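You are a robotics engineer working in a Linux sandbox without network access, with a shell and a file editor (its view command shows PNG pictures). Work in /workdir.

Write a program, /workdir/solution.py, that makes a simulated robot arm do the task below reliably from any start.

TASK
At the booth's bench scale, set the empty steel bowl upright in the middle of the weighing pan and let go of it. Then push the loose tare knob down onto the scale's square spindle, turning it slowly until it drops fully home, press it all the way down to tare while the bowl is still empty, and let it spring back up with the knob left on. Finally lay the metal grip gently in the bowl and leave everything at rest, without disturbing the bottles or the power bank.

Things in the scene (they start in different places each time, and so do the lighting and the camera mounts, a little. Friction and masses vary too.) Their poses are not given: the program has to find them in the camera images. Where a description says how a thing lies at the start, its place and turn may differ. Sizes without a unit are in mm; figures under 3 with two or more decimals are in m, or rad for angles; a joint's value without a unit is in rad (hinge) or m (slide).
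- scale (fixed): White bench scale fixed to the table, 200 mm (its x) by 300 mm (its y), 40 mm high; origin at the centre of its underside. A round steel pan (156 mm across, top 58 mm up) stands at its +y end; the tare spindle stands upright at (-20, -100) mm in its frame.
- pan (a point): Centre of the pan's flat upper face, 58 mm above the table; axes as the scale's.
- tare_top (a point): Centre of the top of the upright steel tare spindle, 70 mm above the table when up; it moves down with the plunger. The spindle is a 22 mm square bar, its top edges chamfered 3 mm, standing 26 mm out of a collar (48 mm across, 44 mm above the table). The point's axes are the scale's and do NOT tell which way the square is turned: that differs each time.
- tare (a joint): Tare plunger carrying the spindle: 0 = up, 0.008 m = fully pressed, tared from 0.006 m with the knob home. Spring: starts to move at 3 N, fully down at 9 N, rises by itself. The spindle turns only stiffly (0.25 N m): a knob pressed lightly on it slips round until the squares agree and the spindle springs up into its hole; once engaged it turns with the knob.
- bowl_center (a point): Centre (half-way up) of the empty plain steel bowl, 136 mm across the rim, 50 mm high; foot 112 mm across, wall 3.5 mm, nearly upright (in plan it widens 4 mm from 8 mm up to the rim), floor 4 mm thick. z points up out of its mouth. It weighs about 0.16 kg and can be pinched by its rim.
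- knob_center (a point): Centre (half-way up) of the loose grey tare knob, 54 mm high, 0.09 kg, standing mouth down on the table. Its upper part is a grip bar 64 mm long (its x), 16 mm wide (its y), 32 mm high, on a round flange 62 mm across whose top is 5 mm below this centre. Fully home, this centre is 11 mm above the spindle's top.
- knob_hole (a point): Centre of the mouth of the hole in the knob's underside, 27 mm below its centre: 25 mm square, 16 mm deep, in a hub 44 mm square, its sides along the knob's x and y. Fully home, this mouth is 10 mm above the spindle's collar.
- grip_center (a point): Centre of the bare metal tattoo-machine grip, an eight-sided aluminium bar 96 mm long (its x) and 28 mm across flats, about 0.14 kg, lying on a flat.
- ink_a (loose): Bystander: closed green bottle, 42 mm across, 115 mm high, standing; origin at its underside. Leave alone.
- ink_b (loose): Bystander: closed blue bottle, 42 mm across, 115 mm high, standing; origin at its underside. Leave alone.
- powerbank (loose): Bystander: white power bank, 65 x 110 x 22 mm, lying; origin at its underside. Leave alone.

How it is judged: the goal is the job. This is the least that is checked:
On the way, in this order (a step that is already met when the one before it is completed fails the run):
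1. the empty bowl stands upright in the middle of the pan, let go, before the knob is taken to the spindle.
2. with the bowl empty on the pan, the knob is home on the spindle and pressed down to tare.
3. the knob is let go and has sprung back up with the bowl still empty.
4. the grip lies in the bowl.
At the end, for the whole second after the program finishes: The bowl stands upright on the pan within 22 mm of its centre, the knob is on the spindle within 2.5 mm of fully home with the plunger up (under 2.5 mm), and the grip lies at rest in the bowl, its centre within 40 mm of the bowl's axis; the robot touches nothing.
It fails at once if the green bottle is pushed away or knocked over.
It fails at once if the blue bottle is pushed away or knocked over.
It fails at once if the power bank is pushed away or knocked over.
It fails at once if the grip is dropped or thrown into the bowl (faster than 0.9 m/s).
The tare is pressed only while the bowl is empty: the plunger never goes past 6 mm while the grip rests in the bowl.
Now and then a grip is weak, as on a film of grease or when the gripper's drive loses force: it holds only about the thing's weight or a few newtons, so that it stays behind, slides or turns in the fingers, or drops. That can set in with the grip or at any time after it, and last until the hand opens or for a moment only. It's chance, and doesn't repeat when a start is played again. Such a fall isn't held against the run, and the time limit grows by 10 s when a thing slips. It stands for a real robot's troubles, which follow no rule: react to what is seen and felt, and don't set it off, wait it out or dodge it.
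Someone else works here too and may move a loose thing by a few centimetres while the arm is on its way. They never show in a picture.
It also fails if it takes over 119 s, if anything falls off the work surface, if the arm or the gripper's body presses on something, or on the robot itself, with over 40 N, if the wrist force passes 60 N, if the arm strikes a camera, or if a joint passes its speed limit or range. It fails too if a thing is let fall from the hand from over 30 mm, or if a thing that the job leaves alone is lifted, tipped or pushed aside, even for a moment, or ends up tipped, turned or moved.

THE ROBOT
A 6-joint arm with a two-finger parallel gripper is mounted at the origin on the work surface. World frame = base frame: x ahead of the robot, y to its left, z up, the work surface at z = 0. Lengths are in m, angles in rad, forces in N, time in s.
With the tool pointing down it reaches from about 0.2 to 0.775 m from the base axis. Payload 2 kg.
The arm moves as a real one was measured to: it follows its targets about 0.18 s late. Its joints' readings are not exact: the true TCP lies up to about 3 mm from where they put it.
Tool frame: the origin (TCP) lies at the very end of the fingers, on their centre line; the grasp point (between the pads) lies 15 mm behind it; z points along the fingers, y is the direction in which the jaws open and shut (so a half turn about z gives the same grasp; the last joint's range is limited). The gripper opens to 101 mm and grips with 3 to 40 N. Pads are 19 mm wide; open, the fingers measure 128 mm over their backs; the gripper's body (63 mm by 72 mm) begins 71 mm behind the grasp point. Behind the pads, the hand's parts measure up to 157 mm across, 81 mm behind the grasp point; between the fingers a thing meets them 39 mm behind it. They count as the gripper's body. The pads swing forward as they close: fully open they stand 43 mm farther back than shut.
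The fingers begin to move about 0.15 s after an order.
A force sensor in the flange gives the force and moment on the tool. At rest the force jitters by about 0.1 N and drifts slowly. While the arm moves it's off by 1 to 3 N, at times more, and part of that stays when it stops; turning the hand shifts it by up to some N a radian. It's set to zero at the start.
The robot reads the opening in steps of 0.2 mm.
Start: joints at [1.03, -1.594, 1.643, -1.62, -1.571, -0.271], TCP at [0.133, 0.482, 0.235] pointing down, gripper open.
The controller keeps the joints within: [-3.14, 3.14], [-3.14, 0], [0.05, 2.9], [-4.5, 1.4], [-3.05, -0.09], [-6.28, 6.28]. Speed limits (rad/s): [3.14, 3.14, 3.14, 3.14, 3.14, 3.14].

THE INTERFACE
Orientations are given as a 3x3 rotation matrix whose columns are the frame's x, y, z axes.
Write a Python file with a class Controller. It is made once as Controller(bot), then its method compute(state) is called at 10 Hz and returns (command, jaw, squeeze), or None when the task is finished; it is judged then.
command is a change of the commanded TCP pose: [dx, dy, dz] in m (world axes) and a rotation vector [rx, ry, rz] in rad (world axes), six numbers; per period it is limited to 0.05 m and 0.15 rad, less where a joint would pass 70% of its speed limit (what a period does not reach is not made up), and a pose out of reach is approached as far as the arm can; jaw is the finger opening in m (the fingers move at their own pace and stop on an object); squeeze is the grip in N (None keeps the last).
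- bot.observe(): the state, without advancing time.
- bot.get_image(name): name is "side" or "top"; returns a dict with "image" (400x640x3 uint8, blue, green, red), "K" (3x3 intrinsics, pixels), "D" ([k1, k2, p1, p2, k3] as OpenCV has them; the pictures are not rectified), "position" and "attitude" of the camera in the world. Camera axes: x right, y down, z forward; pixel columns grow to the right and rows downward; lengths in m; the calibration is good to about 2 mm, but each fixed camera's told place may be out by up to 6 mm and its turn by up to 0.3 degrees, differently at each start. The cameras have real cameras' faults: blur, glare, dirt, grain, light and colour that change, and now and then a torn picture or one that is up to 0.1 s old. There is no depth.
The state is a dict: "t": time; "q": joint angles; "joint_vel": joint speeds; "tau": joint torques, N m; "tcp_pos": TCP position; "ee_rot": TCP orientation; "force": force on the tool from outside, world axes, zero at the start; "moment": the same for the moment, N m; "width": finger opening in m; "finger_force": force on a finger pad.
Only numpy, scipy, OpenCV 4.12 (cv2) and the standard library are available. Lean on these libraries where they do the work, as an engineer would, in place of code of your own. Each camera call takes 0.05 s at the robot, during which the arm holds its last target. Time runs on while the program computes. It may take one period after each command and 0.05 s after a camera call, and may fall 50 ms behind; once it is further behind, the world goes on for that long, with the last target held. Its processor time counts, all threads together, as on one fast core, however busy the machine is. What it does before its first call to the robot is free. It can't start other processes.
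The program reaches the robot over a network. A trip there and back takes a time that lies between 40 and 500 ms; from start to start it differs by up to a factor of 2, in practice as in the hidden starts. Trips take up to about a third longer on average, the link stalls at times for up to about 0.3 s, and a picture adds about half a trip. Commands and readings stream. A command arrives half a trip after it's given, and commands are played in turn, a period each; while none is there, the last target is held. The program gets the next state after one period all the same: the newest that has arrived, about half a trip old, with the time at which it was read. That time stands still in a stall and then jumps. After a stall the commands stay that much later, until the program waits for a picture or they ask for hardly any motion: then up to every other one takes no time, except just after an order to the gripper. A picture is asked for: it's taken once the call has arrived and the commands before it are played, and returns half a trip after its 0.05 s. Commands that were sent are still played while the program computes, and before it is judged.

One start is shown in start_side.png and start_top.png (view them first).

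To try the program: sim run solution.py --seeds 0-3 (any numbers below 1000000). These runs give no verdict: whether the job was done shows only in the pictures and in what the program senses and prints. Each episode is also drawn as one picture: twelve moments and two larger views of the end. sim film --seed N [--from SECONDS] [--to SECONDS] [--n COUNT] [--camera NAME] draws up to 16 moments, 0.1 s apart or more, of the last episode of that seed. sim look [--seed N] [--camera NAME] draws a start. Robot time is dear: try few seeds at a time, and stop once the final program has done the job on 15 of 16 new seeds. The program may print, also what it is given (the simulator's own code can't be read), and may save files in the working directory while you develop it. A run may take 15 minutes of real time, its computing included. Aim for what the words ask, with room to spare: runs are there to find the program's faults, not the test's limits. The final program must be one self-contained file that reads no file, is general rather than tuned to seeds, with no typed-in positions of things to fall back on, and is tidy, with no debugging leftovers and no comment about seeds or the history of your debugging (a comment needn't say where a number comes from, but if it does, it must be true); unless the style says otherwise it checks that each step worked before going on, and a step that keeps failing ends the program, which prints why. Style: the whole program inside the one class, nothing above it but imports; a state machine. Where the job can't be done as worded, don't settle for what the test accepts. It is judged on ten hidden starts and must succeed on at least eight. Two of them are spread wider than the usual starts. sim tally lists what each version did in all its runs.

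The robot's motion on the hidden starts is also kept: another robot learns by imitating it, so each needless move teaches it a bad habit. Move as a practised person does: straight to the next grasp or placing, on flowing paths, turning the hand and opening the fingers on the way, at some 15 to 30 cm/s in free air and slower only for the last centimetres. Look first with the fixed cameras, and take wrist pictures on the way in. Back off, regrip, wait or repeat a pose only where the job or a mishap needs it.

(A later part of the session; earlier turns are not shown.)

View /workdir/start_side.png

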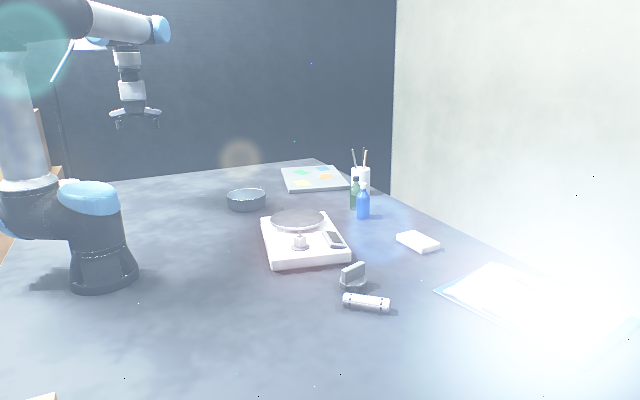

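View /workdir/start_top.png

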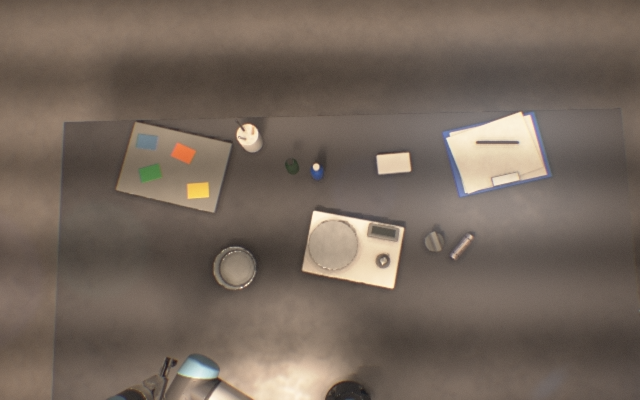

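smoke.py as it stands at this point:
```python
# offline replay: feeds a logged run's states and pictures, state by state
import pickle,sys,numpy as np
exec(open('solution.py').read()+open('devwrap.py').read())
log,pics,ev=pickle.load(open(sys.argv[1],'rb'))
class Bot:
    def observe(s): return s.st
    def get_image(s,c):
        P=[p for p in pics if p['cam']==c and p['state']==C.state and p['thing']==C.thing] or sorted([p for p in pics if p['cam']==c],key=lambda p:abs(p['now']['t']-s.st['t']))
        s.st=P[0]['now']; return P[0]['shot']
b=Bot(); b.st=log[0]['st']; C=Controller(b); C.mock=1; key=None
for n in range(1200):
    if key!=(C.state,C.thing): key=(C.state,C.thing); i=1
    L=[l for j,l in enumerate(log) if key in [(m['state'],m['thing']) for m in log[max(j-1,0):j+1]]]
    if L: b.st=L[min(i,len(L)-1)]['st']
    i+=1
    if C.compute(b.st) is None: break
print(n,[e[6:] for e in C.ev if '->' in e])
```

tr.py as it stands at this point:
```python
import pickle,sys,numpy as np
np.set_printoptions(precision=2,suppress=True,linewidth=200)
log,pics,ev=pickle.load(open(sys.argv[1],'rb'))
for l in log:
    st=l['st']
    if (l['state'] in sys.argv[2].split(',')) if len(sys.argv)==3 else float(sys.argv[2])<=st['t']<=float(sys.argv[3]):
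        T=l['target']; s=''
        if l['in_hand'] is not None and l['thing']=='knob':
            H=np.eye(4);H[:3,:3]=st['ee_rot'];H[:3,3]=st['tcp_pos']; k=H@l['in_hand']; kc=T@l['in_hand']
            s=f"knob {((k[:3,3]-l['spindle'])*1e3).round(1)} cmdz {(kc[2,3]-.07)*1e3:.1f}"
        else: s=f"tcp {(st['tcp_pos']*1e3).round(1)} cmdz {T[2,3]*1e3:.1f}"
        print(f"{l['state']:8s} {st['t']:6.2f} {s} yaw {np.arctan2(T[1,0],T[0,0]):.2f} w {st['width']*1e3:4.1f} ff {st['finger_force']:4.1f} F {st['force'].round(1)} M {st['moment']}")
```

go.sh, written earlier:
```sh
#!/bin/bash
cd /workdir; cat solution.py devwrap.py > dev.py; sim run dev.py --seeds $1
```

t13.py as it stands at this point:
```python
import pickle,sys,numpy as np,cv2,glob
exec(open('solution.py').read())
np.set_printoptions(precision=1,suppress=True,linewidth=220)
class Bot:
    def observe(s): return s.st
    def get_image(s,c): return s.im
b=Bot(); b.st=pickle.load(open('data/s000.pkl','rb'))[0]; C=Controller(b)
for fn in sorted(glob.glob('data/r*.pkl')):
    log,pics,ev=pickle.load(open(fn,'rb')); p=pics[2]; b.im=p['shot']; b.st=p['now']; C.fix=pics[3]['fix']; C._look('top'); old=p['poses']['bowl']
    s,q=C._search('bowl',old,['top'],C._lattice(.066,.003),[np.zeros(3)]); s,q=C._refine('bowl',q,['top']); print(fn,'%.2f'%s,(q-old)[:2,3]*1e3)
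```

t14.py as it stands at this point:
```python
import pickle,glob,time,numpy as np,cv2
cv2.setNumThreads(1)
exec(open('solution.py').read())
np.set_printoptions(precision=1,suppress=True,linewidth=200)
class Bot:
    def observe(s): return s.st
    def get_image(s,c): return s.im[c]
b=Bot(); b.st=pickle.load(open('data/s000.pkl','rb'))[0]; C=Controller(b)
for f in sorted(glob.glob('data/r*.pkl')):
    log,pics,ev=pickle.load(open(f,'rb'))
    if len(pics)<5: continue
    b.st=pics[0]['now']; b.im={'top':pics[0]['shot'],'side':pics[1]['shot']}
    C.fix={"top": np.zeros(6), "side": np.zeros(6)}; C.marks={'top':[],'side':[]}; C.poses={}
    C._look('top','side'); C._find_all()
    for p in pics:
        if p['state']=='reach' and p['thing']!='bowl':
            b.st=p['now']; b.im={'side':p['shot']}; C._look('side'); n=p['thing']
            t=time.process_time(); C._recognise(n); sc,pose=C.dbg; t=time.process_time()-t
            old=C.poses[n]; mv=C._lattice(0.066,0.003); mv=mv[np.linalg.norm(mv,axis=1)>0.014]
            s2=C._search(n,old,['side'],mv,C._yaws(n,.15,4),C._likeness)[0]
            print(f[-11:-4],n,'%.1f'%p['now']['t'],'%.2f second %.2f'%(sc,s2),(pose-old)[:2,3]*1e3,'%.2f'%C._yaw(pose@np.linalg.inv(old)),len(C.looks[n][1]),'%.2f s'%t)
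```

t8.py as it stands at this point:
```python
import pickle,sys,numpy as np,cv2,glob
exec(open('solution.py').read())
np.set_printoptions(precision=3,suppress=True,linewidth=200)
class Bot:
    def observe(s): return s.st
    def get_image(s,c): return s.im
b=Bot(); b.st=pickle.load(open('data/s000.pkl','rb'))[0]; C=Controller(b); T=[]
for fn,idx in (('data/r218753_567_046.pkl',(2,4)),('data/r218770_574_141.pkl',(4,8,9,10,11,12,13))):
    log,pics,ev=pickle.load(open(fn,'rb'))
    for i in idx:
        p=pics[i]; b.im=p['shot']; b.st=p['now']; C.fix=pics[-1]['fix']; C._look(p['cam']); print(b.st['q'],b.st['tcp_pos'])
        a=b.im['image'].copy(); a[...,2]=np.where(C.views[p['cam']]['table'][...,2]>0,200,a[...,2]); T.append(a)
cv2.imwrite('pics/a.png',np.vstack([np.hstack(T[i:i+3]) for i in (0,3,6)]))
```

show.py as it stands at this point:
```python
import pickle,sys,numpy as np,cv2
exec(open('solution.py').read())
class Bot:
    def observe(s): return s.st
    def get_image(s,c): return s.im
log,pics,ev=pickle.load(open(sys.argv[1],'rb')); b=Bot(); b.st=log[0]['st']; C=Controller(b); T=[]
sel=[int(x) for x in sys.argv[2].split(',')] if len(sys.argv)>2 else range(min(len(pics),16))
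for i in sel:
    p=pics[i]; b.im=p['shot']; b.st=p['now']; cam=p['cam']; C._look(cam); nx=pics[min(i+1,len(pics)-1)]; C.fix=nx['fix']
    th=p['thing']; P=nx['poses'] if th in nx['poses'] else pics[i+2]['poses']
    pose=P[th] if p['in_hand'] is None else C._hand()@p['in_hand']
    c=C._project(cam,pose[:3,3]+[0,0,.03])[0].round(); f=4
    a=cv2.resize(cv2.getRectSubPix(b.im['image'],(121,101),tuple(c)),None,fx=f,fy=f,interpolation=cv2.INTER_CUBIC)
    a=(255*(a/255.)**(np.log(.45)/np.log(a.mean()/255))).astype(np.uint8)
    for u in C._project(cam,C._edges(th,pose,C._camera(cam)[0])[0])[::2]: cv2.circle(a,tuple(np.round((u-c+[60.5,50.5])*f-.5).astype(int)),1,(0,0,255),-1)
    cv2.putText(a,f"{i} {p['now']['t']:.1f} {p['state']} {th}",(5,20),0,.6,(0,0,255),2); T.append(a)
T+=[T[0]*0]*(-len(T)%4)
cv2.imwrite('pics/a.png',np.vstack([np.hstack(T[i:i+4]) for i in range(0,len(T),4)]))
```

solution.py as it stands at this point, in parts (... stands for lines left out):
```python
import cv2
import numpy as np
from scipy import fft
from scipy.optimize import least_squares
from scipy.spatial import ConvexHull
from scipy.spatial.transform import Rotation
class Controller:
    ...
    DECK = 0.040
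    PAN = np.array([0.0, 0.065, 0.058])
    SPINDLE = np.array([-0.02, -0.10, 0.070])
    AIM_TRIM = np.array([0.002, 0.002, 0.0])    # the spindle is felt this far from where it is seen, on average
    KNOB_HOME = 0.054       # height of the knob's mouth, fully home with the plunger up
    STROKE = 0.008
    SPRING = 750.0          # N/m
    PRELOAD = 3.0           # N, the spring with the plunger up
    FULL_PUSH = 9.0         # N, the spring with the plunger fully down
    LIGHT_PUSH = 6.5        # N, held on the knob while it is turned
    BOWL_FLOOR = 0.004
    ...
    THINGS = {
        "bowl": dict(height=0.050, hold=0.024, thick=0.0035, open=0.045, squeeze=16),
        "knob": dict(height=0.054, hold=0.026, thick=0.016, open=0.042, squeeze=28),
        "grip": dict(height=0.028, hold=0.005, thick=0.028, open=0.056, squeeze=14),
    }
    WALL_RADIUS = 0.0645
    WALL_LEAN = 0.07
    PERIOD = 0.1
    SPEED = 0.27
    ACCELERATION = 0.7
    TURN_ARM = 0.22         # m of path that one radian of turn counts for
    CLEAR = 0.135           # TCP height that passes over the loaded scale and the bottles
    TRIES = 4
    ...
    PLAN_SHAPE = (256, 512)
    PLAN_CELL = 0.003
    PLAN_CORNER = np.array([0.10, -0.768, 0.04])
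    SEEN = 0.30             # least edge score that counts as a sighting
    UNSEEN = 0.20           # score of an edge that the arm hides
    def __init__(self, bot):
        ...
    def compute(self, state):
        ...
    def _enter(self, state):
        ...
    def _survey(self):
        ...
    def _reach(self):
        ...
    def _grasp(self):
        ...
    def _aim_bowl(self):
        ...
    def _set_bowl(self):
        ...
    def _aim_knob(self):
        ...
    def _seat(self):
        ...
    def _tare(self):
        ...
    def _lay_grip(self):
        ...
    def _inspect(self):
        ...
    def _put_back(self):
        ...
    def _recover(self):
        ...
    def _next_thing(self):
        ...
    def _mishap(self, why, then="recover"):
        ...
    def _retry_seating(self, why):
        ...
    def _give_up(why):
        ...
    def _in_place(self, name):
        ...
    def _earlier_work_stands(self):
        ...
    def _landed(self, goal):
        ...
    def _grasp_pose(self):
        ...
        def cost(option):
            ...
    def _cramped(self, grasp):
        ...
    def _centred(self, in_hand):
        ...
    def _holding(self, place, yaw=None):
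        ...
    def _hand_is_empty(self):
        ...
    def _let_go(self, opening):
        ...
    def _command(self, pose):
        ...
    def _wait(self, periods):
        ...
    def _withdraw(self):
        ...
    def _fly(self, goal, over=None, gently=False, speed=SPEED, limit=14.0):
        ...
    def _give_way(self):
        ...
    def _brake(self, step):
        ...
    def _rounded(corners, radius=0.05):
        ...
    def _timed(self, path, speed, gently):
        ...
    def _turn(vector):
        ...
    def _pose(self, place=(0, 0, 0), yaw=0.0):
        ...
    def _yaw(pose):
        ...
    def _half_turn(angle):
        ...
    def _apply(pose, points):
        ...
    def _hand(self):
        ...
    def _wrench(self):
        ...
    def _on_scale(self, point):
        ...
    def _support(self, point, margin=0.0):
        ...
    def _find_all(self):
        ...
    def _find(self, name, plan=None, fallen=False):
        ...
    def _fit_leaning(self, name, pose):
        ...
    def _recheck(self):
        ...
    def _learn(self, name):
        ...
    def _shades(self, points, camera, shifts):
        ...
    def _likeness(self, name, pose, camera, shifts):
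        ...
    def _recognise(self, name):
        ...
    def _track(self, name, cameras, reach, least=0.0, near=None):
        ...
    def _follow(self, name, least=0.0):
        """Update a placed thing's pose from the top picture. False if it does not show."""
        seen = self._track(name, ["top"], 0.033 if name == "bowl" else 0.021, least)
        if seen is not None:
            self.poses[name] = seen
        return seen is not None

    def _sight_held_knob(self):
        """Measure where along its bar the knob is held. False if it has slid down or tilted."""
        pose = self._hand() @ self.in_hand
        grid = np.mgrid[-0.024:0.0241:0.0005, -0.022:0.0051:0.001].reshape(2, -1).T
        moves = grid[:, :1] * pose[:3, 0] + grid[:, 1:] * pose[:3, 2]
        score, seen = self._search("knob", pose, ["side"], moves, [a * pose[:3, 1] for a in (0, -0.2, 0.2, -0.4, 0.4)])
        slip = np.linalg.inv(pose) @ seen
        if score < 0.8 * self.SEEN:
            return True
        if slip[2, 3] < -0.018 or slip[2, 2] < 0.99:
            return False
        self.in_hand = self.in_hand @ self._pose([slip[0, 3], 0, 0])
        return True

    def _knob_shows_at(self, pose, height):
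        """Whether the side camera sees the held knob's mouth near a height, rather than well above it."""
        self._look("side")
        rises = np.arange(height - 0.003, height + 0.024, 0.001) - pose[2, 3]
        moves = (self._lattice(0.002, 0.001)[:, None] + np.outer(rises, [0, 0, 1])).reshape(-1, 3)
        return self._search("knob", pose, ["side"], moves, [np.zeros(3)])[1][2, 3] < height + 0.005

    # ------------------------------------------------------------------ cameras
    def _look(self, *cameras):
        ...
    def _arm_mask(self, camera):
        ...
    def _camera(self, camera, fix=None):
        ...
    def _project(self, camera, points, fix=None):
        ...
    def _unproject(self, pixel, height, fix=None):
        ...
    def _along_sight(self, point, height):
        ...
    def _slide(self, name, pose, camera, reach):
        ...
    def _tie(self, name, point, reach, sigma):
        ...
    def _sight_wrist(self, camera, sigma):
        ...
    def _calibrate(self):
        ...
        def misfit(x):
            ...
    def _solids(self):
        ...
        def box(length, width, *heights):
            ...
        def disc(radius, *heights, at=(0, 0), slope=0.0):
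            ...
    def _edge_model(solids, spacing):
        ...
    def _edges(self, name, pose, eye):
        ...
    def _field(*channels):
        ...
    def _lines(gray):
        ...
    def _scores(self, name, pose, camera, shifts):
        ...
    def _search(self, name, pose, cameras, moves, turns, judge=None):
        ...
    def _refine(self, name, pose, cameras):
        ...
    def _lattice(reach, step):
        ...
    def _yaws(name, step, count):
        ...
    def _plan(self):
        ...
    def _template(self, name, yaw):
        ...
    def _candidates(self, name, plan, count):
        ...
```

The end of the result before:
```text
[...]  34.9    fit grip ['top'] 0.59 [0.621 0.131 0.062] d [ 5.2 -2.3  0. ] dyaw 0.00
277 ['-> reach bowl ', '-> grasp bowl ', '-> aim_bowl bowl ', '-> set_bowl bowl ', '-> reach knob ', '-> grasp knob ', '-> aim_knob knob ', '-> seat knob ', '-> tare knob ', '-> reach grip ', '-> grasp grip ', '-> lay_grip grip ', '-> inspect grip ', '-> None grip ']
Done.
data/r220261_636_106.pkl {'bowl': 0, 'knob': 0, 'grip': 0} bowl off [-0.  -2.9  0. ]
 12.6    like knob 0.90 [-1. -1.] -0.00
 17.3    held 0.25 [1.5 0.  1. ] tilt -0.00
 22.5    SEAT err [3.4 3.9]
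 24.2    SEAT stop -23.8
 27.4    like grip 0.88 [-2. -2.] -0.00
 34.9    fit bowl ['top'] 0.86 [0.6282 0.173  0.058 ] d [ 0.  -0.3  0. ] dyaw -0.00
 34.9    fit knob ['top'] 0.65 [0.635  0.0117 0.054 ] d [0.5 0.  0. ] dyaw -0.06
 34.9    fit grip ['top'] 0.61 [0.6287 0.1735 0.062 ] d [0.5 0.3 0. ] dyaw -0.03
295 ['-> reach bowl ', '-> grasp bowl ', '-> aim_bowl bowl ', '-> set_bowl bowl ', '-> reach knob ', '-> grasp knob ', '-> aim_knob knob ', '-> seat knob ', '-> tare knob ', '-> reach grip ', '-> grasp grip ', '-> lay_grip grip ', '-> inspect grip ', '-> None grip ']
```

```bash
cd /workdir && cat > t17.py <<'E'
import pickle,sys,numpy as np,cv2,glob
cv2.setNumThreads(1)
exec(open('solution.py').read())
np.set_printoptions(precision=2,suppress=True,linewidth=220)
class Bot:
    def observe(s): return s.st
    def get_image(s,c): return s.im[c]
b=Bot(); b.st=pickle.load(open('data/s000.pkl','rb'))[0]; C=Controller(b); T=[]
for fn in sorted(glob.glob('data/r*.pkl')):
    log,pics,ev=pickle.load(open(fn,'rb'))
    for i,p in enumerate(pics):
        if p['state']!='aim_knob': continue
        b.st=p['now']; b.im={'side':p['shot']}; C.fix=pics[min(i+1,len(pics)-1)]['fix']; C._look('side')
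        pose=C._hand()@p['in_hand']
        grid = np.mgrid[-0.024:0.0241:0.0005, -0.022:0.0051:0.001].reshape(2, -1).T
        moves = grid[:, :1] * pose[:3, 0] + grid[:, 1:] * pose[:3, 2]
        s,seen=C._search('knob',pose,['side'],moves,[np.zeros(3)]); sl=(np.linalg.inv(pose)@seen)[:3,3]
        far=np.linalg.norm(grid-sl[[0,2]],axis=1)>0.006
        s2,seen2=C._search('knob',pose,['side'],moves[far],[np.zeros(3)])
        s3,seen3=C._search('knob',pose,['side'],moves,[a*pose[:3,1] for a in(-.2,.2,-.4,.4)])
        print(fn[-11:-4],'%.2f'%s,sl*1e3,'second %.2f'%s2,(np.linalg.inv(pose)@seen2)[:3,3]*1e3,'tilted %.2f'%s3)
        c=C._project('side',pose[:3,3]+[0,0,.02])[0].round(); f=7
        a=cv2.resize(cv2.getRectSubPix(p['shot']['image'],(55,55),tuple(c)),None,fx=f,fy=f,interpolation=cv2.INTER_CUBIC)
        for u in C._project('side',C._edges('knob',seen,C._camera('side')[0])[0]): cv2.circle(a,tuple(np.round((u-c+27.5)*f-.5).astype(int)),1,(0,0,255),-1)
        cv2.putText(a,fn[-11:-4],(5,20),0,.6,(0,0,255),2); T.append(a)
T=T[-15:]; T+=[T[0]*0]*(-len(T)%5); cv2.imwrite('pics/a.png',np.vstack([np.hstack(T[i:i+5]) for i in range(0,len(T),5)]))
E
OMP_NUM_THREADS=1 python3 t17.py
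```

View /workdir/pics/a.png

```text
574_141 0.46 [ 0.5 -0.   1. ] second 0.27 [8.5 0.  1. ] tilted 0.28
605_031 0.46 [ 1.5 -0.   1. ] second 0.23 [ 2.  0. -5.] tilted 0.27
515_093 0.43 [ 0. -0.  1.] second 0.18 [ -1.  -0. -14.] tilted 0.29
576_082 0.59 [-3. -0.  2.] second 0.37 [-2.5  0.  -4. ] tilted 0.37
568_044 0.37 [2. 0. 0.] second 0.22 [8. 0. 1.] tilted 0.28
498_126 0.35 [ 2.5 -0.   0. ] second 0.20 [ 9.5 -0.   0. ] tilted 0.24
575_081 0.57 [-3.  0.  2.] second 0.32 [-3.5  0.  -4. ] tilted 0.34
614_113 0.26 [-2.  0.  4.] second 0.23 [ -2.   0. -13.] tilted 0.21
614_113 0.32 [ 2. -0.  5.] second 0.23 [  1.5  -0.  -10. ] tilted 0.31
614_113 0.36 [ 2.5  0.  -1. ] second 0.22 [ 2. -0.  5.] tilted 0.28
627_104 0.51 [ 2.5  0.  -1. ] second 0.22 [1. 0. 5.] tilted 0.35
638_111 0.25 [1.5 0.  1. ] second 0.24 [-15.   0.   5.] tilted 0.23
601_071 0.42 [-0. -0.  2.] second 0.26 [-20.   0.   3.] tilted 0.27
491_139 0.32 [ 1. -0.  1.] second 0.15 [ 7. -0.  0.] tilted 0.25
```

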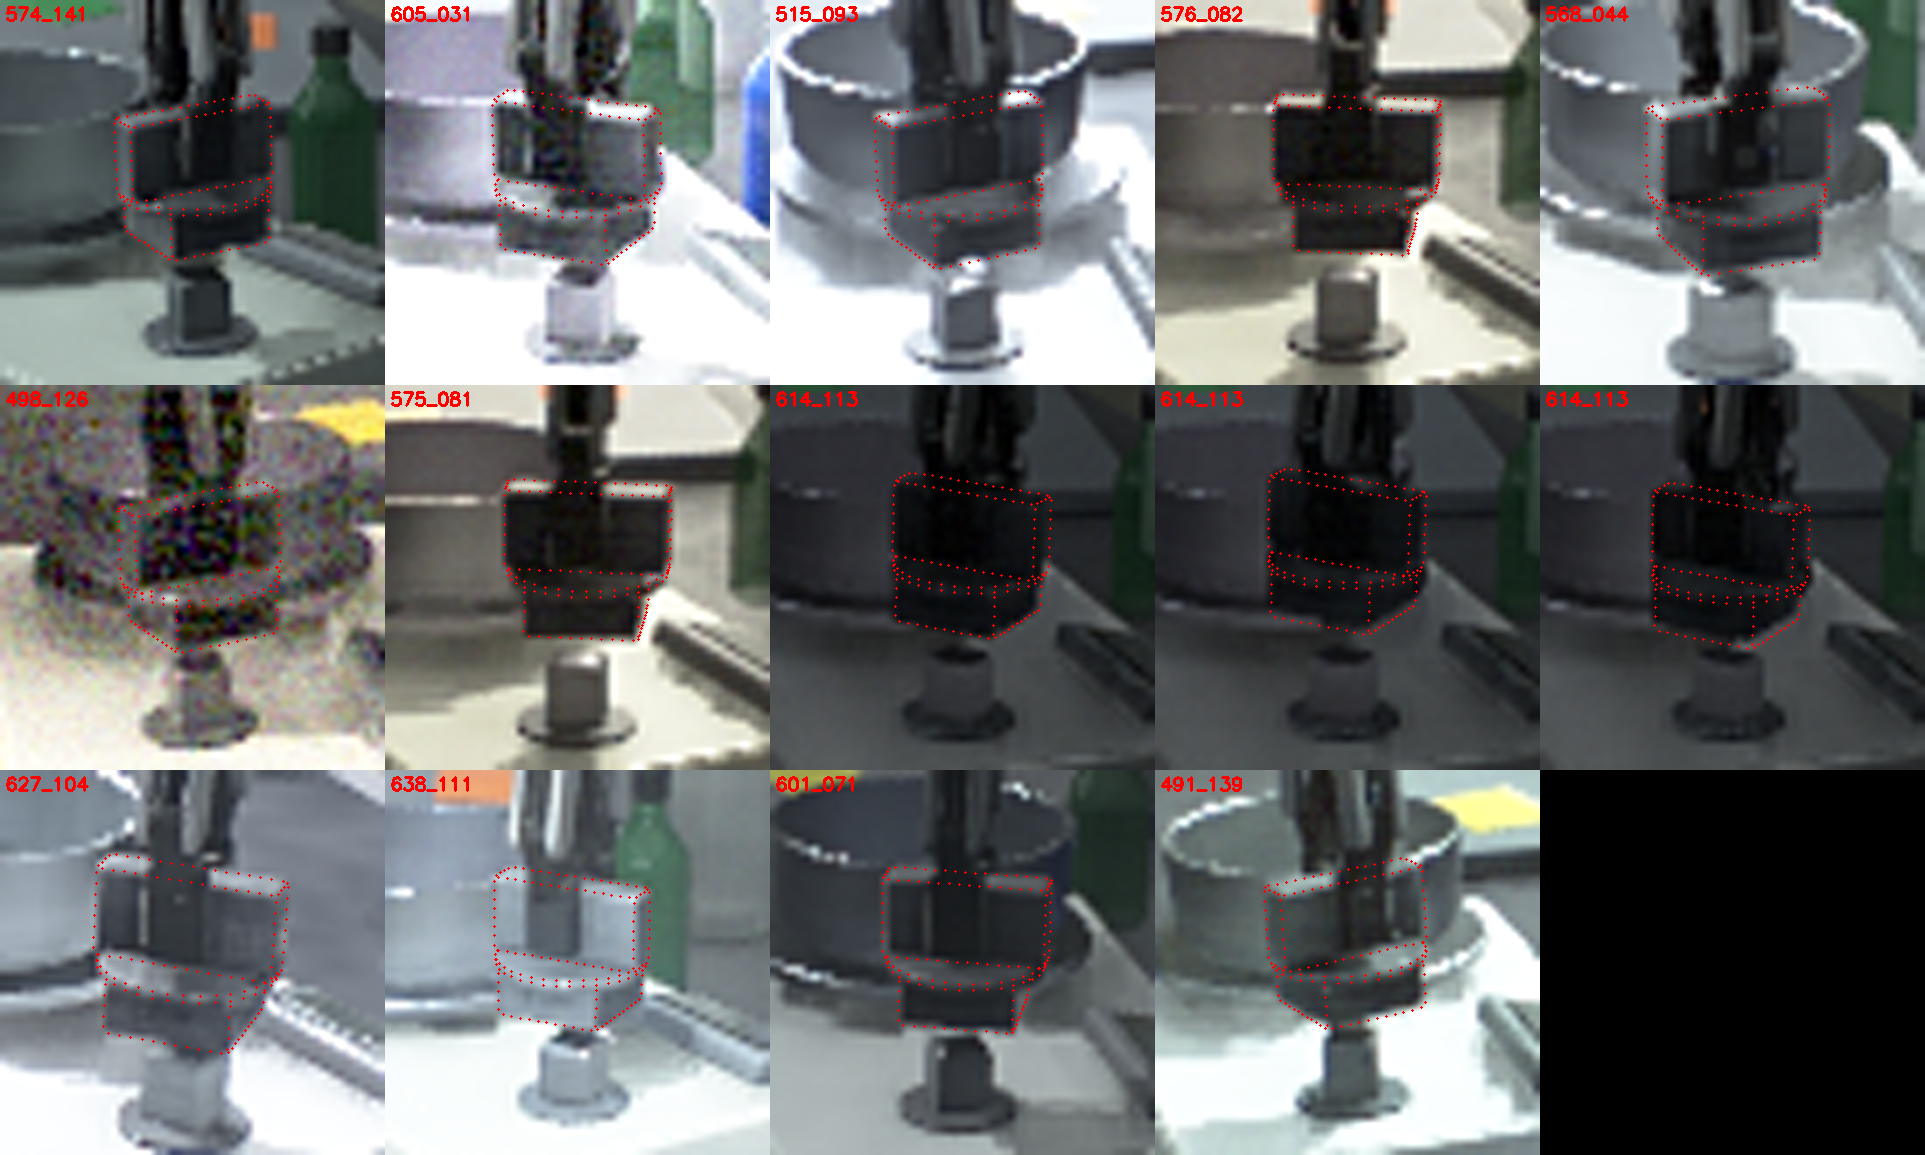

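```bash
cd /workdir && python3 - <<'E'
s=open('solution.py').read()
old=s[s.index('    def _sight_held_knob'):s.index('    def _knob_shows_at')]
new='''    def _sight_held_knob(self):
        """Measure where along its bar the knob is held. False if it has clearly slid down or tilted."""
        pose = self._hand() @ self.in_hand
        grid = np.mgrid[-0.024:0.0241:0.0005, -0.022:0.0061:0.001].reshape(2, -1).T
        moves = grid[:, :1] * pose[:3, 0] + grid[:, 1:] * pose[:3, 2]
        tilts = np.outer([0, -0.2, 0.2, -0.4, 0.4], pose[:3, 1])
        score, seen = self._search("knob", pose, ["side"], moves[np.abs(grid).max(1) < 0.0065], tilts[:1])
        far_score, far = self._search("knob", pose, ["side"], moves, tilts)
        if far_score > score + 0.08:
            score, seen = far_score, far
        if score < 0.7 * self.SEEN:
            return True
        slip = np.linalg.inv(pose) @ seen
        self.in_hand = self.in_hand @ self._pose([slip[0, 3], 0, 0])
        return slip[2, 3] > -0.018 and slip[2, 2] > 0.99

'''
s=s.replace(old,new)
open('solution.py','w').write(s)
E
OMP_NUM_THREADS=1 python3 smoke.py data/r219614_638_111.pkl | head -8 && ./go.sh 7,100,101,102
```

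```text
Done.
data/r220303_636_106.pkl {'bowl': 0, 'knob': 0, 'grip': 0} bowl off [-0.  -2.9  0. ]
 12.6    like knob 0.90 [-1. -1.] -0.00
 17.3    held 0.25 [1.5 0.  1. ] tilt -0.00
 17.3    held 0.25 [1.5 0.  1. ] tilt -0.00
 22.5    SEAT err [3.4 3.9]
 24.2    SEAT stop -23.8
 27.4    like grip 0.88 [-2. -2.] -0.00
seed 7: ran (31.33 s, 1.07 s of it while the program computed)
  peaks (forces smoothed over 0.04 s; joint_speed as a share of its limit): {'wrist_N': 33.07, 'joint_speed': 0.32}
  printed:
    Done.
    data/r220310_491_140.pkl {'bowl': 0, 'knob': 0, 'grip': 0} bowl off [ 0.7 -1.7  0. ]
     11.4    like knob 0.99 [ 0. -1.] 0.00
     15.8    held 0.34 [1. 0. 2.] tilt 0.00
     15.8    held 0.34 [1. 0. 2.] tilt 0.00
     18.6    SEAT err [1.4 1.7]
     20.1    SEAT stop -24.9
     22.7    like grip 0.98 [1. 0.] -0.00
     29.8    fit bowl ['top'] 0.75 [0.5019 0.2046 0.058 ] d [0.2 0.  0. ] dyaw 0.00
     29.8    fit knob ['top'] 0.83 [0.4578 0.0461 0.054 ] d [0. 0. 0.] dyaw 0.00
     29.8    fit grip ['top'] 0.57 [0.5026 0.2026 0.062 ] d [ 1. -2.  0.] dyaw -0.01
seed 100: ran (40.91 s, 2.85 s of it while the program computed)
  peaks (forces smoothed over 0.04 s; joint_speed as a share of its limit): {'wrist_N': 26.36, 'joint_speed': 0.21}
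  printed:
    knob: it slipped out
    Done.
    data/r220311_558_108.pkl {'bowl': 0, 'knob': 1, 'grip': 0} bowl off [ 1.5 -2.1  0. ]
     11.8    like knob 0.69 [-2. -5.] 0.03
     11.8    like knob 0.69 [-2. -5.] 0.03
     12.7    like knob 0.72 [-2. -5.] 0.00
     12.7    like knob 0.72 [-2. -5.] 0.00
     15.7 -> put_back knob it slipped out
     16.1 -> recover knob it slipped out
     16.7    like knob 0.62 [-1. -4.] -0.00
     16.7    like knob 0.62 [-1. -4.] -0.00
     18.5    like knob 0.52 [ 0. -4.] -0.03
     18.5    like knob 0.52 [ 0. -4.] -0.03
     19.1    like knob 0.63 [ 0. -4.] -0.00
     19.1    like knob 0.63 [ 0. -4.] -0.00
     24.1    held 0.40 [ 2. -0.  2.] tilt 0.00
     24.1    held 0.40 [ 2. -0.  2.] tilt 0.00
     27.9    SEAT err [0.4 1.2]
     29.7    SEAT stop -29.3
     32.6    like grip 0.84 [ 0. -3.] -0.00
     39.4    fit bowl ['top'] 0.80 [0.5771 0.1742 0.058 ] d [0. 0. 0.] dyaw -0.00
     39.4    fit knob ['top'] 0.84 [0.5184 0.0191 0.054 ] d [0.  0.5 0. ] dyaw 0.05
     39.4    fit grip ['top'] 0.61 [0.5746 0.1752 0.062 ] d [-2.5  1.   0. ] dyaw -0.03
seed 101: ran (32.87 s, 1.24 s of it while the program computed)
  peaks (forces smoothed over 0.04 s; joint_speed as a share of its limit): {'wrist_N': 24.9, 'joint_speed': 0.3}
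  printed:
    Done.
    data/r220311_677_011.pkl {'bowl': 0, 'knob': 0, 'grip': 0} bowl off [ 0.6 -1.5  0. ]
     12.9    like knob 0.96 [0. 1.] -0.00
     17.4    held 0.40 [ 3.5  0.  -1. ] tilt -0.00
     17.4    held 0.40 [ 3.5  0.  -1. ] tilt -0.00
     19.9    SEAT err [1.3 3.6]
     21.5    SEAT stop -24.0
     24.1    like grip 0.75 [1. 0.] -0.03
     24.1    like grip 0.75 [1. 0.] -0.03
     31.4    fit bowl ['top'] 0.78 [0.675  0.0545 0.058 ] d [-0.2  0.   0. ] dyaw 0.00
     31.4    fit knob ['top'] 0.89 [ 0.6644 -0.1081  0.054 ] d [ 0.5 -0.3  0. ] dyaw 0.00
     31.4    fit grip ['top'] 0.61 [0.6745 0.06   0.062 ] d [-0.8  5.5  0. ] dyaw -0.01
seed 102: ran (39.93 s, 1.27 s of it while the program computed)
  peaks (forces smoothed over 0.04 s; joint_speed as a share of its limit): {'wrist_N': 36.61, 'joint_speed': 0.23}; upsets: ['bowl was moved 26 mm at 3.4 s']
  printed:
    knob: it slipped out
    Done.
    data/r220313_482_051.pkl {'bowl': 0, 'knob': 1, 'grip': 0} bowl off [-1.  -2.1  0. ]
     13.8    like knob 0.93 [0. 1.] -0.00
     16.7 -> put_back knob it slipped out
     17.1 -> recover knob it slipped out
     17.9    like knob 0.95 [-1. -2.] -0.00
     19.5    like knob 0.93 [-1. -2.] -0.00
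     23.9    held 0.29 [2.5 0.  0. ] tilt 0.00
     23.9    held 0.29 [2.5 0.  0. ] tilt 0.00
     26.1    SEAT err [2.6 3.1]
     28.6    SEAT stop -24.9
     31.3    like grip 0.97 [0. 1.] -0.00
     38.4    fit bowl ['top'] 0.96 [0.4868 0.1159 0.058 ] d [0. 0. 0.] dyaw 0.00
     38.4    fit knob ['top'] 0.87 [ 0.4513 -0.0421  0.054 ] d [0.3 0.  0. ] dyaw 0.00
     38.4    fit grip ['top'] 0.50 [0.4873 0.1121 0.062 ] d [ 0.5 -3.8  0. ] dyaw -0.04
seed 7 drawn, picture: /workdir/pics/film_48_7.png
seed 100 drawn, picture: /workdir/pics/film_48_100.png
seed 101 drawn, picture: /workdir/pics/film_48_101.png
seed 102 drawn, picture: /workdir/pics/film_48_102.png
4 run
```

```bash
cd /workdir && python3 - <<'E'
import pickle,numpy as np
for f in ('r220310_491_140','r220311_558_108','r220311_677_011','r220313_482_051'):
    log,pics,ev=pickle.load(open(f'data/{f}.pkl','rb'))
    F=[np.linalg.norm(l['st']['force']) for l in log]; i=int(np.argmax(F)); print(f,'peak %.1f'%F[i],log[i]['state'],log[i]['st']['t'],[(l['state'],round(l['cpu'],2)) for l in log if l['cpu']>.15])
    if '558' in f: print('\n'.join(ev[:45])); print([(i,p['state'],p['cam']) for i,p in enumerate(pics)])
E
python3 tr.py data/r220310_491_140.pkl 17.5 20.3 | cut -c1-150; python3 tr.py data/r220313_482_051.pkl 25.2 28.8 | cut -c1-150
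```

```bash
cd /workdir && python3 - <<'E'
import pickle,numpy as np,cv2
exec(open('solution.py').read())
log,pics,ev=pickle.load(open('data/r220311_558_108.pkl','rb'))
class Bot:
    def observe(s): return s.st
    def get_image(s,c): return s.im
b=Bot(); b.st=pics[0]['now']; C=Controller(b); T=[]
pose=pics[5]['poses']['knob']; C.fix=pics[5]['fix']
for i,p in enumerate(pics):
    if p['cam']!='side' or len(T)==8: continue
    b.im=p['shot']; b.st=p['now']; cam=p['cam']; C._look(cam)
    c=C._project(cam,pose[:3,3]+[0,0,.02])[0].round(); f=6
    a=cv2.resize(cv2.getRectSubPix(b.im['image'],(81,71),tuple(c)),None,fx=f,fy=f,interpolation=cv2.INTER_CUBIC)
    for u in C._project(cam,C._edges('knob',pose,C._camera(cam)[0])[0])[::3]: cv2.circle(a,tuple(np.round((u-c+[40.5,35.5])*f-.5).astype(int)),1,(0,0,255),-1)
    cv2.putText(a,f"{i} {p['now']['t']:.1f}",(5,20),0,.6,(0,0,255),2); T.append(a)
cv2.imwrite('pics/a.png',np.vstack([np.hstack(T[i:i+4]) for i in range(0,len(T),4)]))
E
```

View /workdir/pics/a.png

```text
r220310_491_140 peak 33.9 tare 19.5917 [('reach', 0.86)]
r220311_558_108 peak 28.0 tare 29.2417 [('reach', 0.67), ('grasp', 1.11), ('reach', 0.57), ('grasp', 1.09)]
  0.6    fit scale ['top'] 1.06 [0.558  0.1035 0.    ] d [0. 0. 0.] dyaw 0.00
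  0.6    fit scale ['top'] 0.50 [0.5872 0.2327 0.    ] d [0. 0. 0.] dyaw 0.00
  0.6    slide scale side 0.83 [-1.3  1.4]
  0.6    spindle [0.5134 0.0099 0.07  ] d [-2.6 -0.7  0. ]
  0.6    slide hand side 0.66 [0.2 1.4]
  0.6    spindle [0.5138 0.0119 0.07  ] d [0.4 1.9 0. ]
  0.6    fit bowl ['top', 'side'] 0.82 [ 0.3814  0.3935 -0.    ] d [0. 0. 0.] dyaw 0.00
  0.6    fit knob ['top', 'side'] 0.53 [ 0.3745 -0.4236  0.    ] d [0. 0. 0.] dyaw -0.00
  0.6    fit grip ['top', 'side'] 0.48 [ 0.5116 -0.2397  0.    ] d [0. 0. 0.] dyaw 0.00
  0.6 -> reach bowl 
  2.8    slide cap top 0.85 [1.7 2. ]
  2.8    spindle [0.5163 0.0158 0.07  ] d [2.6 3.9 0. ]
  2.8    fit bowl ['top'] 0.86 [0.3842 0.3976 0.    ] d [-0.2  0.   0. ] dyaw 0.00
  2.8 -> grasp bowl 
  4.4 -> aim_bowl bowl 
  6.8    slide cap top 0.81 [0.7 1.3]
  6.8    spindle [0.5186 0.0175 0.07  ] d [2.3 1.7 0. ]
  6.8    fit bowl ['top'] 0.57 [0.5676 0.1648 0.0762] d [ 181.1 -234.5   76.2] dyaw -0.00
  6.8 -> set_bowl bowl 
  8.1    slide cap top 0.80 [1.  0.1]
  8.1    spindle [0.5191 0.0195 0.07  ] d [0.5 2.  0. ]
  8.1    fit bowl ['top'] 0.54 [0.5775 0.1737 0.058 ] d [ 1.8 -2.   0. ] dyaw 0.00
  8.1 -> reach knob 
 11.8    like knob 0.69 [-2. -5.] 0.03
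 11.8    like knob 0.69 [-2. -5.] 0.03
 12.7    like knob 0.72 [-2. -5.] 0.00
 12.7    like knob 0.72 [-2. -5.] 0.00
 12.7 -> grasp knob 
 14.7    slide cap top 1.03 [0.5 0. ]
 14.7    spindle [0.519  0.0199 0.07  ] d [-0.   0.5  0. ]
 14.7    fit bowl ['top'] 0.79 [0.5773 0.174  0.058 ] d [-0.2  0.   0. ] dyaw -0.00
 14.7 -> aim_knob knob 
 15.7 -> put_back knob it slipped out
 16.1 -> recover knob it slipped out
 16.7    like knob 0.62 [-1. -4.] -0.00
 16.7    like knob 0.62 [-1. -4.] -0.00
 16.7 -> reach knob 
 18.5    like knob 0.52 [ 0. -4.] -0.03
 18.5    like knob 0.52 [ 0. -4.] -0.03
 19.1    like knob 0.63 [ 0. -4.] -0.00
 19.1    like knob 0.63 [ 0. -4.] -0.00
 19.1 -> grasp knob 
 21.2    slide cap top 1.04 [0.1 0. ]
 21.2    spindle [0.519 0.02  0.07 ] d [-0.  0.  0.]
 21.2    fit bowl ['top'] 0.79 [0.5772 0.1741 0.058 ] d [0. 0. 0.] dyaw -0.00
[(0, 'survey', 'top'), (1, 'survey', 'side'), (2, 'reach', 'top'), (3, 'aim_bowl', 'top'), (4, 'set_bowl', 'top'), (5, 'reach', 'side'), (6, 'reach', 'side'), (7, 'grasp', 'top'), (8, 'recover', 'side'), (9, 'reach', 'side'), (10, 'reach', 'side'), (11, 'grasp', 'top'), (12, 'aim_knob', 'side'), (13, 'reach', 'side'), (14, 'grasp', 'top'), (15, 'inspect', 'top')]
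r220311_677_011 peak 24.7 tare 21.0417 [('reach', 0.78), ('grasp', 0.54)]
r220313_482_051 peak 37.3 inspect 36.6 [('reach', 0.97)]
seat      17.50 knob [ 2.1  2.2 -7.9] cmdz -8.4 yaw -0.24 w 15.3 ff 26.9 F [-1.9 -2.9  4.7] M [-0.27  0.62 -0.03]
seat      17.60 knob [ 2.1  2.4 -7.9] cmdz -8.7 yaw -0.28 w 15.3 ff 26.8 F [-1.8 -2.9  5.6] M [-0.44  0.49 -0.03]
seat      17.70 knob [ 2.   2.5 -7.6] cmdz -8.6 yaw -0.33 w 15.3 ff 26.7 F [-1.5 -3.7  4.5] M [-0.59  0.44 -0.04]
seat      17.80 knob [ 1.9  2.6 -7.4] cmdz -8.9 yaw -0.37 w 15.3 ff 26.7 F [-1.4 -3.4  4.6] M [-0.67  0.27 -0.01]
seat      17.90 knob [ 1.8  2.6 -7.7] cmdz -9.1 yaw -0.42 w 15.3 ff 26.7 F [-0.5 -3.2  4.8] M [-0.68  0.09 -0.03]
seat      17.99 knob [ 1.6  2.5 -8.1] cmdz -11.0 yaw -0.46 w 15.3 ff 26.1 F [ 0.  -5.6  1.2] M [-1.1  -0.23 -0.07]
seat      18.11 knob [ 1.3  2.3 -8.4] cmdz -14.0 yaw -0.46 w 15.3 ff 26.0 F [ 1.  -4.4 -0.4] M [-0.78 -0.61 -0.04]
seat      18.20 knob [ 1.1  2.4 -8.7] cmdz -15.9 yaw -0.46 w 15.3 ff 26.0 F [ 0.7 -3.1 -0.4] M [-0.15 -0.47 -0.03]
seat      18.29 knob [ 0.9  2.3 -9. ] cmdz -16.7 yaw -0.46 w 15.3 ff 26.0 F [-0.8 -2.7 -0.9] M [-0.05 -0.05 -0.04]
seat      18.38 knob [ 0.8  2.1 -9.9] cmdz -17.6 yaw -0.46 w 15.3 ff 26.0 F [-1.4 -2.1 -0.3] M [-0.06  0.02 -0.04]
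seat      18.50 knob [  1.    1.7 -12.4] cmdz -19.6 yaw -0.46 w 15.3 ff 26.0 F [-0.9 -2.2 -0.7] M [-0.06  0.01 -0.01]
tare      18.61 knob [  1.4   1.7 -14.6] cmdz -21.6 yaw -0.46 w 15.3 ff 26.0 F [-0.8 -2.9 -0.9] M [-0.08  0.03 -0.03]
tare      18.71 knob [  1.6   1.7 -15.9] cmdz -23.6 yaw -0.46 w 15.3 ff 26.0 F [-1.4 -2.5 -0.3] M [-0.08  0.02 -0.03]
tare      18.80 knob [  1.9   1.7 -16.8] cmdz -25.1 yaw -0.46 w 15.3 ff 26.4 F [-1.1 -2.   2.5] M [-0.05  0.16 -0.04]
tare      18.88 knob [  2.    1.7 -18. ] cmdz -25.4 yaw -0.46 w 15.3 ff 26.5 F [-1.5 -2.   3.6] M [-0.04  0.23 -0.02]
tare      18.99 knob [  2.1   1.7 -19.8] cmdz -26.5 yaw -0.46 w 15.3 ff 26.8 F [-2.2 -2.5  3.8] M [-0.03  0.3  -0.05]
tare      19.11 knob [  2.2   1.7 -22. ] cmdz -26.6 yaw -0.46 w 15.3 ff 27.0 F [-1.5 -2.9  5.7] M [-0.02  0.38 -0.04]
tare      19.20 knob [  2.2   1.7 -23.4] cmdz -27.2 yaw -0.46 w 15.3 ff 27.1 F [-1.7 -2.4  6.2] M [ 0.    0.46 -0.03]
tare      19.30 knob [  2.3   1.7 -24.4] cmdz -25.7 yaw -0.46 w 15.3 ff 28.1 F [-2.9 -2.1 12.9] M [ 0.1   0.82 -0.04]
tare      19.40 knob [  2.9   1.6 -24.6] cmdz -23.0 yaw -0.46 w 15.3 ff 29.4 F [-4.7 -1.8 23. ] M [ 0.21  1.42 -0.03]
tare      19.50 knob [  3.2   1.6 -24.8] cmdz -20.1 yaw -0.46 w 15.3 ff 30.3 F [-6.5 -1.5 28.5] M [ 0.29  2.04 -0.02]
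tare      19.59 knob [  3.3   1.5 -24.9] cmdz -17.3 yaw -0.46 w 15.3 ff 31.0 F [-8.3 -1.1 32.8] M [ 0.37  2.6  -0.03]
tare      19.70 knob [  3.1   1.6 -24.6] cmdz -15.9 yaw -0.46 w 15.3 ff 29.0 F [-3.6 -1.4 18.8] M [0.24 1.04 0.03]
tare      19.77 knob [  2.7   1.7 -24. ] cmdz -15.9 yaw -0.46 w 15.3 ff 27.2 F [ 0.  -2.2  6.2] M [ 0.01 -0.4  -0.01]
tare      19.90 tcp [461.3  47.   74.6] cmdz 80.1 yaw -0.46 w 15.3 ff 26.9 F [-0.1 -2.1  4.9] M [-0.02 -0.33 -0.03]
tare      20.00 tcp [461.2  47.   77. ] cmdz 80.1 yaw -0.46 w 15.3 ff 26.6 F [-0.6 -2.3  3.4] M [-0.04 -0.24 -0.01]
reach     20.10 tcp [461.1  47.   78.9] cmdz 83.7 yaw -0.46 w 15.3 ff 26.4 F [-0.5 -2.   2.2] M [-0.05 -0.17 -0.01]
reach     20.19 tcp [461.   47.1  79.7] cmdz 94.1 yaw -0.46 w 15.3 ff 26.3 F [-0.2 -2.1  1.6] M [-0.06 -0.14 -0.03]
reach     20.28 tcp [460.8  47.1  79.9] cmdz 111.1 yaw -0.46 w 18.3 ff  0.0 F [-0.3 -2.2 -0.1] M [-0.05  0.03 -0.03]
seat      25.25 knob [ 2.1  1.8 -1.2] cmdz -8.5 yaw -0.02 w 15.3 ff 26.1 F [ 0.4  0.8 -1.1] M [ 0.01 -0.02 -0.  ]
seat      25.35 knob [ 2.1  1.8 -2.6] cmdz -9.9 yaw -0.06 w 15.3 ff 26.1 F [-0.   0.8 -1.3] M [-0.01 -0.03  0.01]
seat      25.42 knob [ 2.1  1.9 -3.2] cmdz -10.8 yaw -0.06 w 15.3 ff 26.3 F [-0.6  1.8  0.4] M [0.26 0.04 0.  ]
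seat      25.54 knob [ 2.1  2.1 -4.5] cmdz -11.8 yaw -0.06 w 15.3 ff 26.2 F [ 0.3  2.7 -0.4] M [ 0.9  -0.04  0.04]
seat      25.66 knob [ 2.2  2.3 -5.9] cmdz -13.2 yaw -0.06 w 15.3 ff 26.3 F [1.6 4.7 0.1] M [ 1.51 -0.35  0.05]
seat      25.74 knob [ 2.4  2.5 -6.9] cmdz -13.8 yaw -0.06 w 15.3 ff 26.3 F [2.3 5.8 0.8] M [ 1.93 -0.61  0.06]
seat      25.85 knob [ 2.5  2.6 -8.3] cmdz -14.0 yaw -0.06 w 15.3 ff 26.6 F [1.7 5.3 2.1] M [ 2.11 -0.6   0.25]
seat      25.93 knob [ 2.5  2.7 -9.4] cmdz -14.2 yaw -0.06 w 15.3 ff 26.7 F [1.7 5.7 2.2] M [ 2.   -0.55  0.26]
seat      26.05 knob [  2.5   2.9 -10.5] cmdz -14.3 yaw -0.06 w 15.3 ff 26.9 F [1.  4.3 3.7] M [ 1.44 -0.46  0.24]
tare      26.15 knob [  2.6   3.1 -11.6] cmdz -16.3 yaw -0.05 w 15.3 ff 27.0 F [0.8 2.7 4.7] M [ 0.83 -0.27  0.25]
tare      26.25 knob [  2.7   3.2 -12.6] cmdz -17.7 yaw -0.03 w 15.3 ff 27.1 F [0.1 0.8 4.9] M [ 0.3  -0.02  0.25]
tare      26.32 knob [  2.7   3.3 -13.1] cmdz -17.9 yaw -0.02 w 15.3 ff 27.1 F [-0.9  0.2  5.5] M [0.06 0.22 0.24]
tare      26.46 knob [  2.8   3.4 -13.6] cmdz -18.0 yaw -0.00 w 15.3 ff 27.1 F [-1.1 -1.1  5.9] M [-0.35  0.51  0.23]
tare      26.55 knob [  2.9   3.5 -13.8] cmdz -18.0 yaw 0.01 w 15.3 ff 27.2 F [-1.3 -2.   6.5] M [-0.56  0.67  0.24]
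tare      26.63 knob [  2.9   3.5 -14.4] cmdz -18.0 yaw 0.03 w 15.3 ff 27.1 F [-1.8 -2.1  6.7] M [-0.7   0.83  0.21]
tare      26.72 knob [  2.9   3.6 -15.4] cmdz -19.4 yaw 0.04 w 15.3 ff 27.1 F [-1.7 -1.6  5.8] M [-0.9   0.84  0.19]
tare      26.84 knob [  2.9   3.6 -16.9] cmdz -21.4 yaw 0.06 w 15.3 ff 26.8 F [-2.  -2.4  4.5] M [-1.05  0.69  0.16]
tare      26.90 knob [  2.9   3.6 -17.3] cmdz -23.4 yaw 0.07 w 15.3 ff 26.6 F [-1.2 -3.   3.3] M [-1.13  0.58  0.14]
tare      27.04 knob [  2.8   3.7 -17.7] cmdz -25.4 yaw 0.07 w 15.3 ff 26.6 F [-1.8 -2.6  2.5] M [-0.99  0.5   0.03]
tare      27.16 knob [  2.9   3.7 -17.8] cmdz -25.8 yaw 0.07 w 15.3 ff 26.6 F [-1.  -2.   3.2] M [-0.72  0.34  0.02]
tare      27.23 knob [  3.    3.7 -18.2] cmdz -26.1 yaw 0.07 w 15.3 ff 26.7 F [-0.8 -0.6  3.2] M [-0.53  0.19  0.01]
tare      27.35 knob [  3.    3.8 -19.5] cmdz -26.1 yaw 0.07 w 15.3 ff 26.8 F [0.4 0.1 4.3] M [-0.13  0.03  0.  ]
tare      27.45 knob [  3.    3.7 -21.1] cmdz -26.5 yaw 0.07 w 15.3 ff 27.0 F [-0.1  0.6  5. ] M [ 0.14 -0.01 -0.01]
tare      27.56 knob [  2.9   3.6 -23.1] cmdz -26.5 yaw 0.07 w 15.3 ff 27.2 F [0.4 1.5 7. ] M [ 0.36 -0.04 -0.  ]
tare      27.62 knob [  2.9   3.5 -23.9] cmdz -26.8 yaw 0.07 w 15.3 ff 27.3 F [1.  1.7 6.9] M [ 0.48 -0.06 -0.02]
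tare      27.75 knob [  3.1   3.4 -24.6] cmdz -25.5 yaw 0.07 w 15.3 ff 29.1 F [-2.9  4.  19.2] M [ 1.25  1.16 -0.02]
tare      27.85 knob [  3.2   3.3 -24.7] cmdz -22.9 yaw 0.07 w 15.3 ff 29.6 F [-4.   4.7 22.5] M [ 1.43  1.6  -0.02]
tare      27.95 knob [  3.3   3.3 -24.8] cmdz -20.1 yaw 0.07 w 15.3 ff 30.3 F [-5.6  5.1 27.5] M [ 1.64  2.13 -0.02]
tare      28.03 knob [  3.4   3.3 -24.9] cmdz -17.5 yaw 0.07 w 15.3 ff 30.7 F [-6.6  5.5 29.7] M [ 1.78  2.46 -0.04]
tare      28.15 knob [  3.5   3.2 -24.9] cmdz -16.1 yaw 0.07 w 15.3 ff 31.1 F [-7.8  6.  33.1] M [ 1.93  2.86 -0.03]
tare      28.23 knob [  3.3   3.3 -24.8] cmdz -16.1 yaw 0.07 w 15.3 ff 30.4 F [-6.6  5.2 26.8] M [ 1.7   2.34 -0.04]
tare      28.36 tcp [455.5 -40.9  72. ] cmdz 79.9 yaw 0.07 w 15.3 ff 27.3 F [1.1 2.1 6.1] M [ 0.59 -0.37 -0.01]
tare      28.44 tcp [455.4 -40.9  73.6] cmdz 79.9 yaw 0.07 w 15.3 ff 27.1 F [1.4 2.1 6.4] M [ 0.58 -0.45 -0.02]
reach     28.56 tcp [455.3 -41.   76.4] cmdz 83.2 yaw 0.07 w 15.3 ff 26.8 F [1.1 0.3 3.7] M [ 0.21 -0.32  0.  ]
reach     28.62 tcp [455.3 -41.   77.6] cmdz 92.8 yaw 0.07 w 15.3 ff 26.7 F [0.6 0.1 3.4] M [ 0.1  -0.3  -0.01]
reach     28.75 tcp [455.1 -41.1  79.4] cmdz 108.7 yaw 0.07 w 15.3 ff 26.5 F [ 0.8 -0.   1.7] M [ 0.01 -0.22 -0.01]
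```

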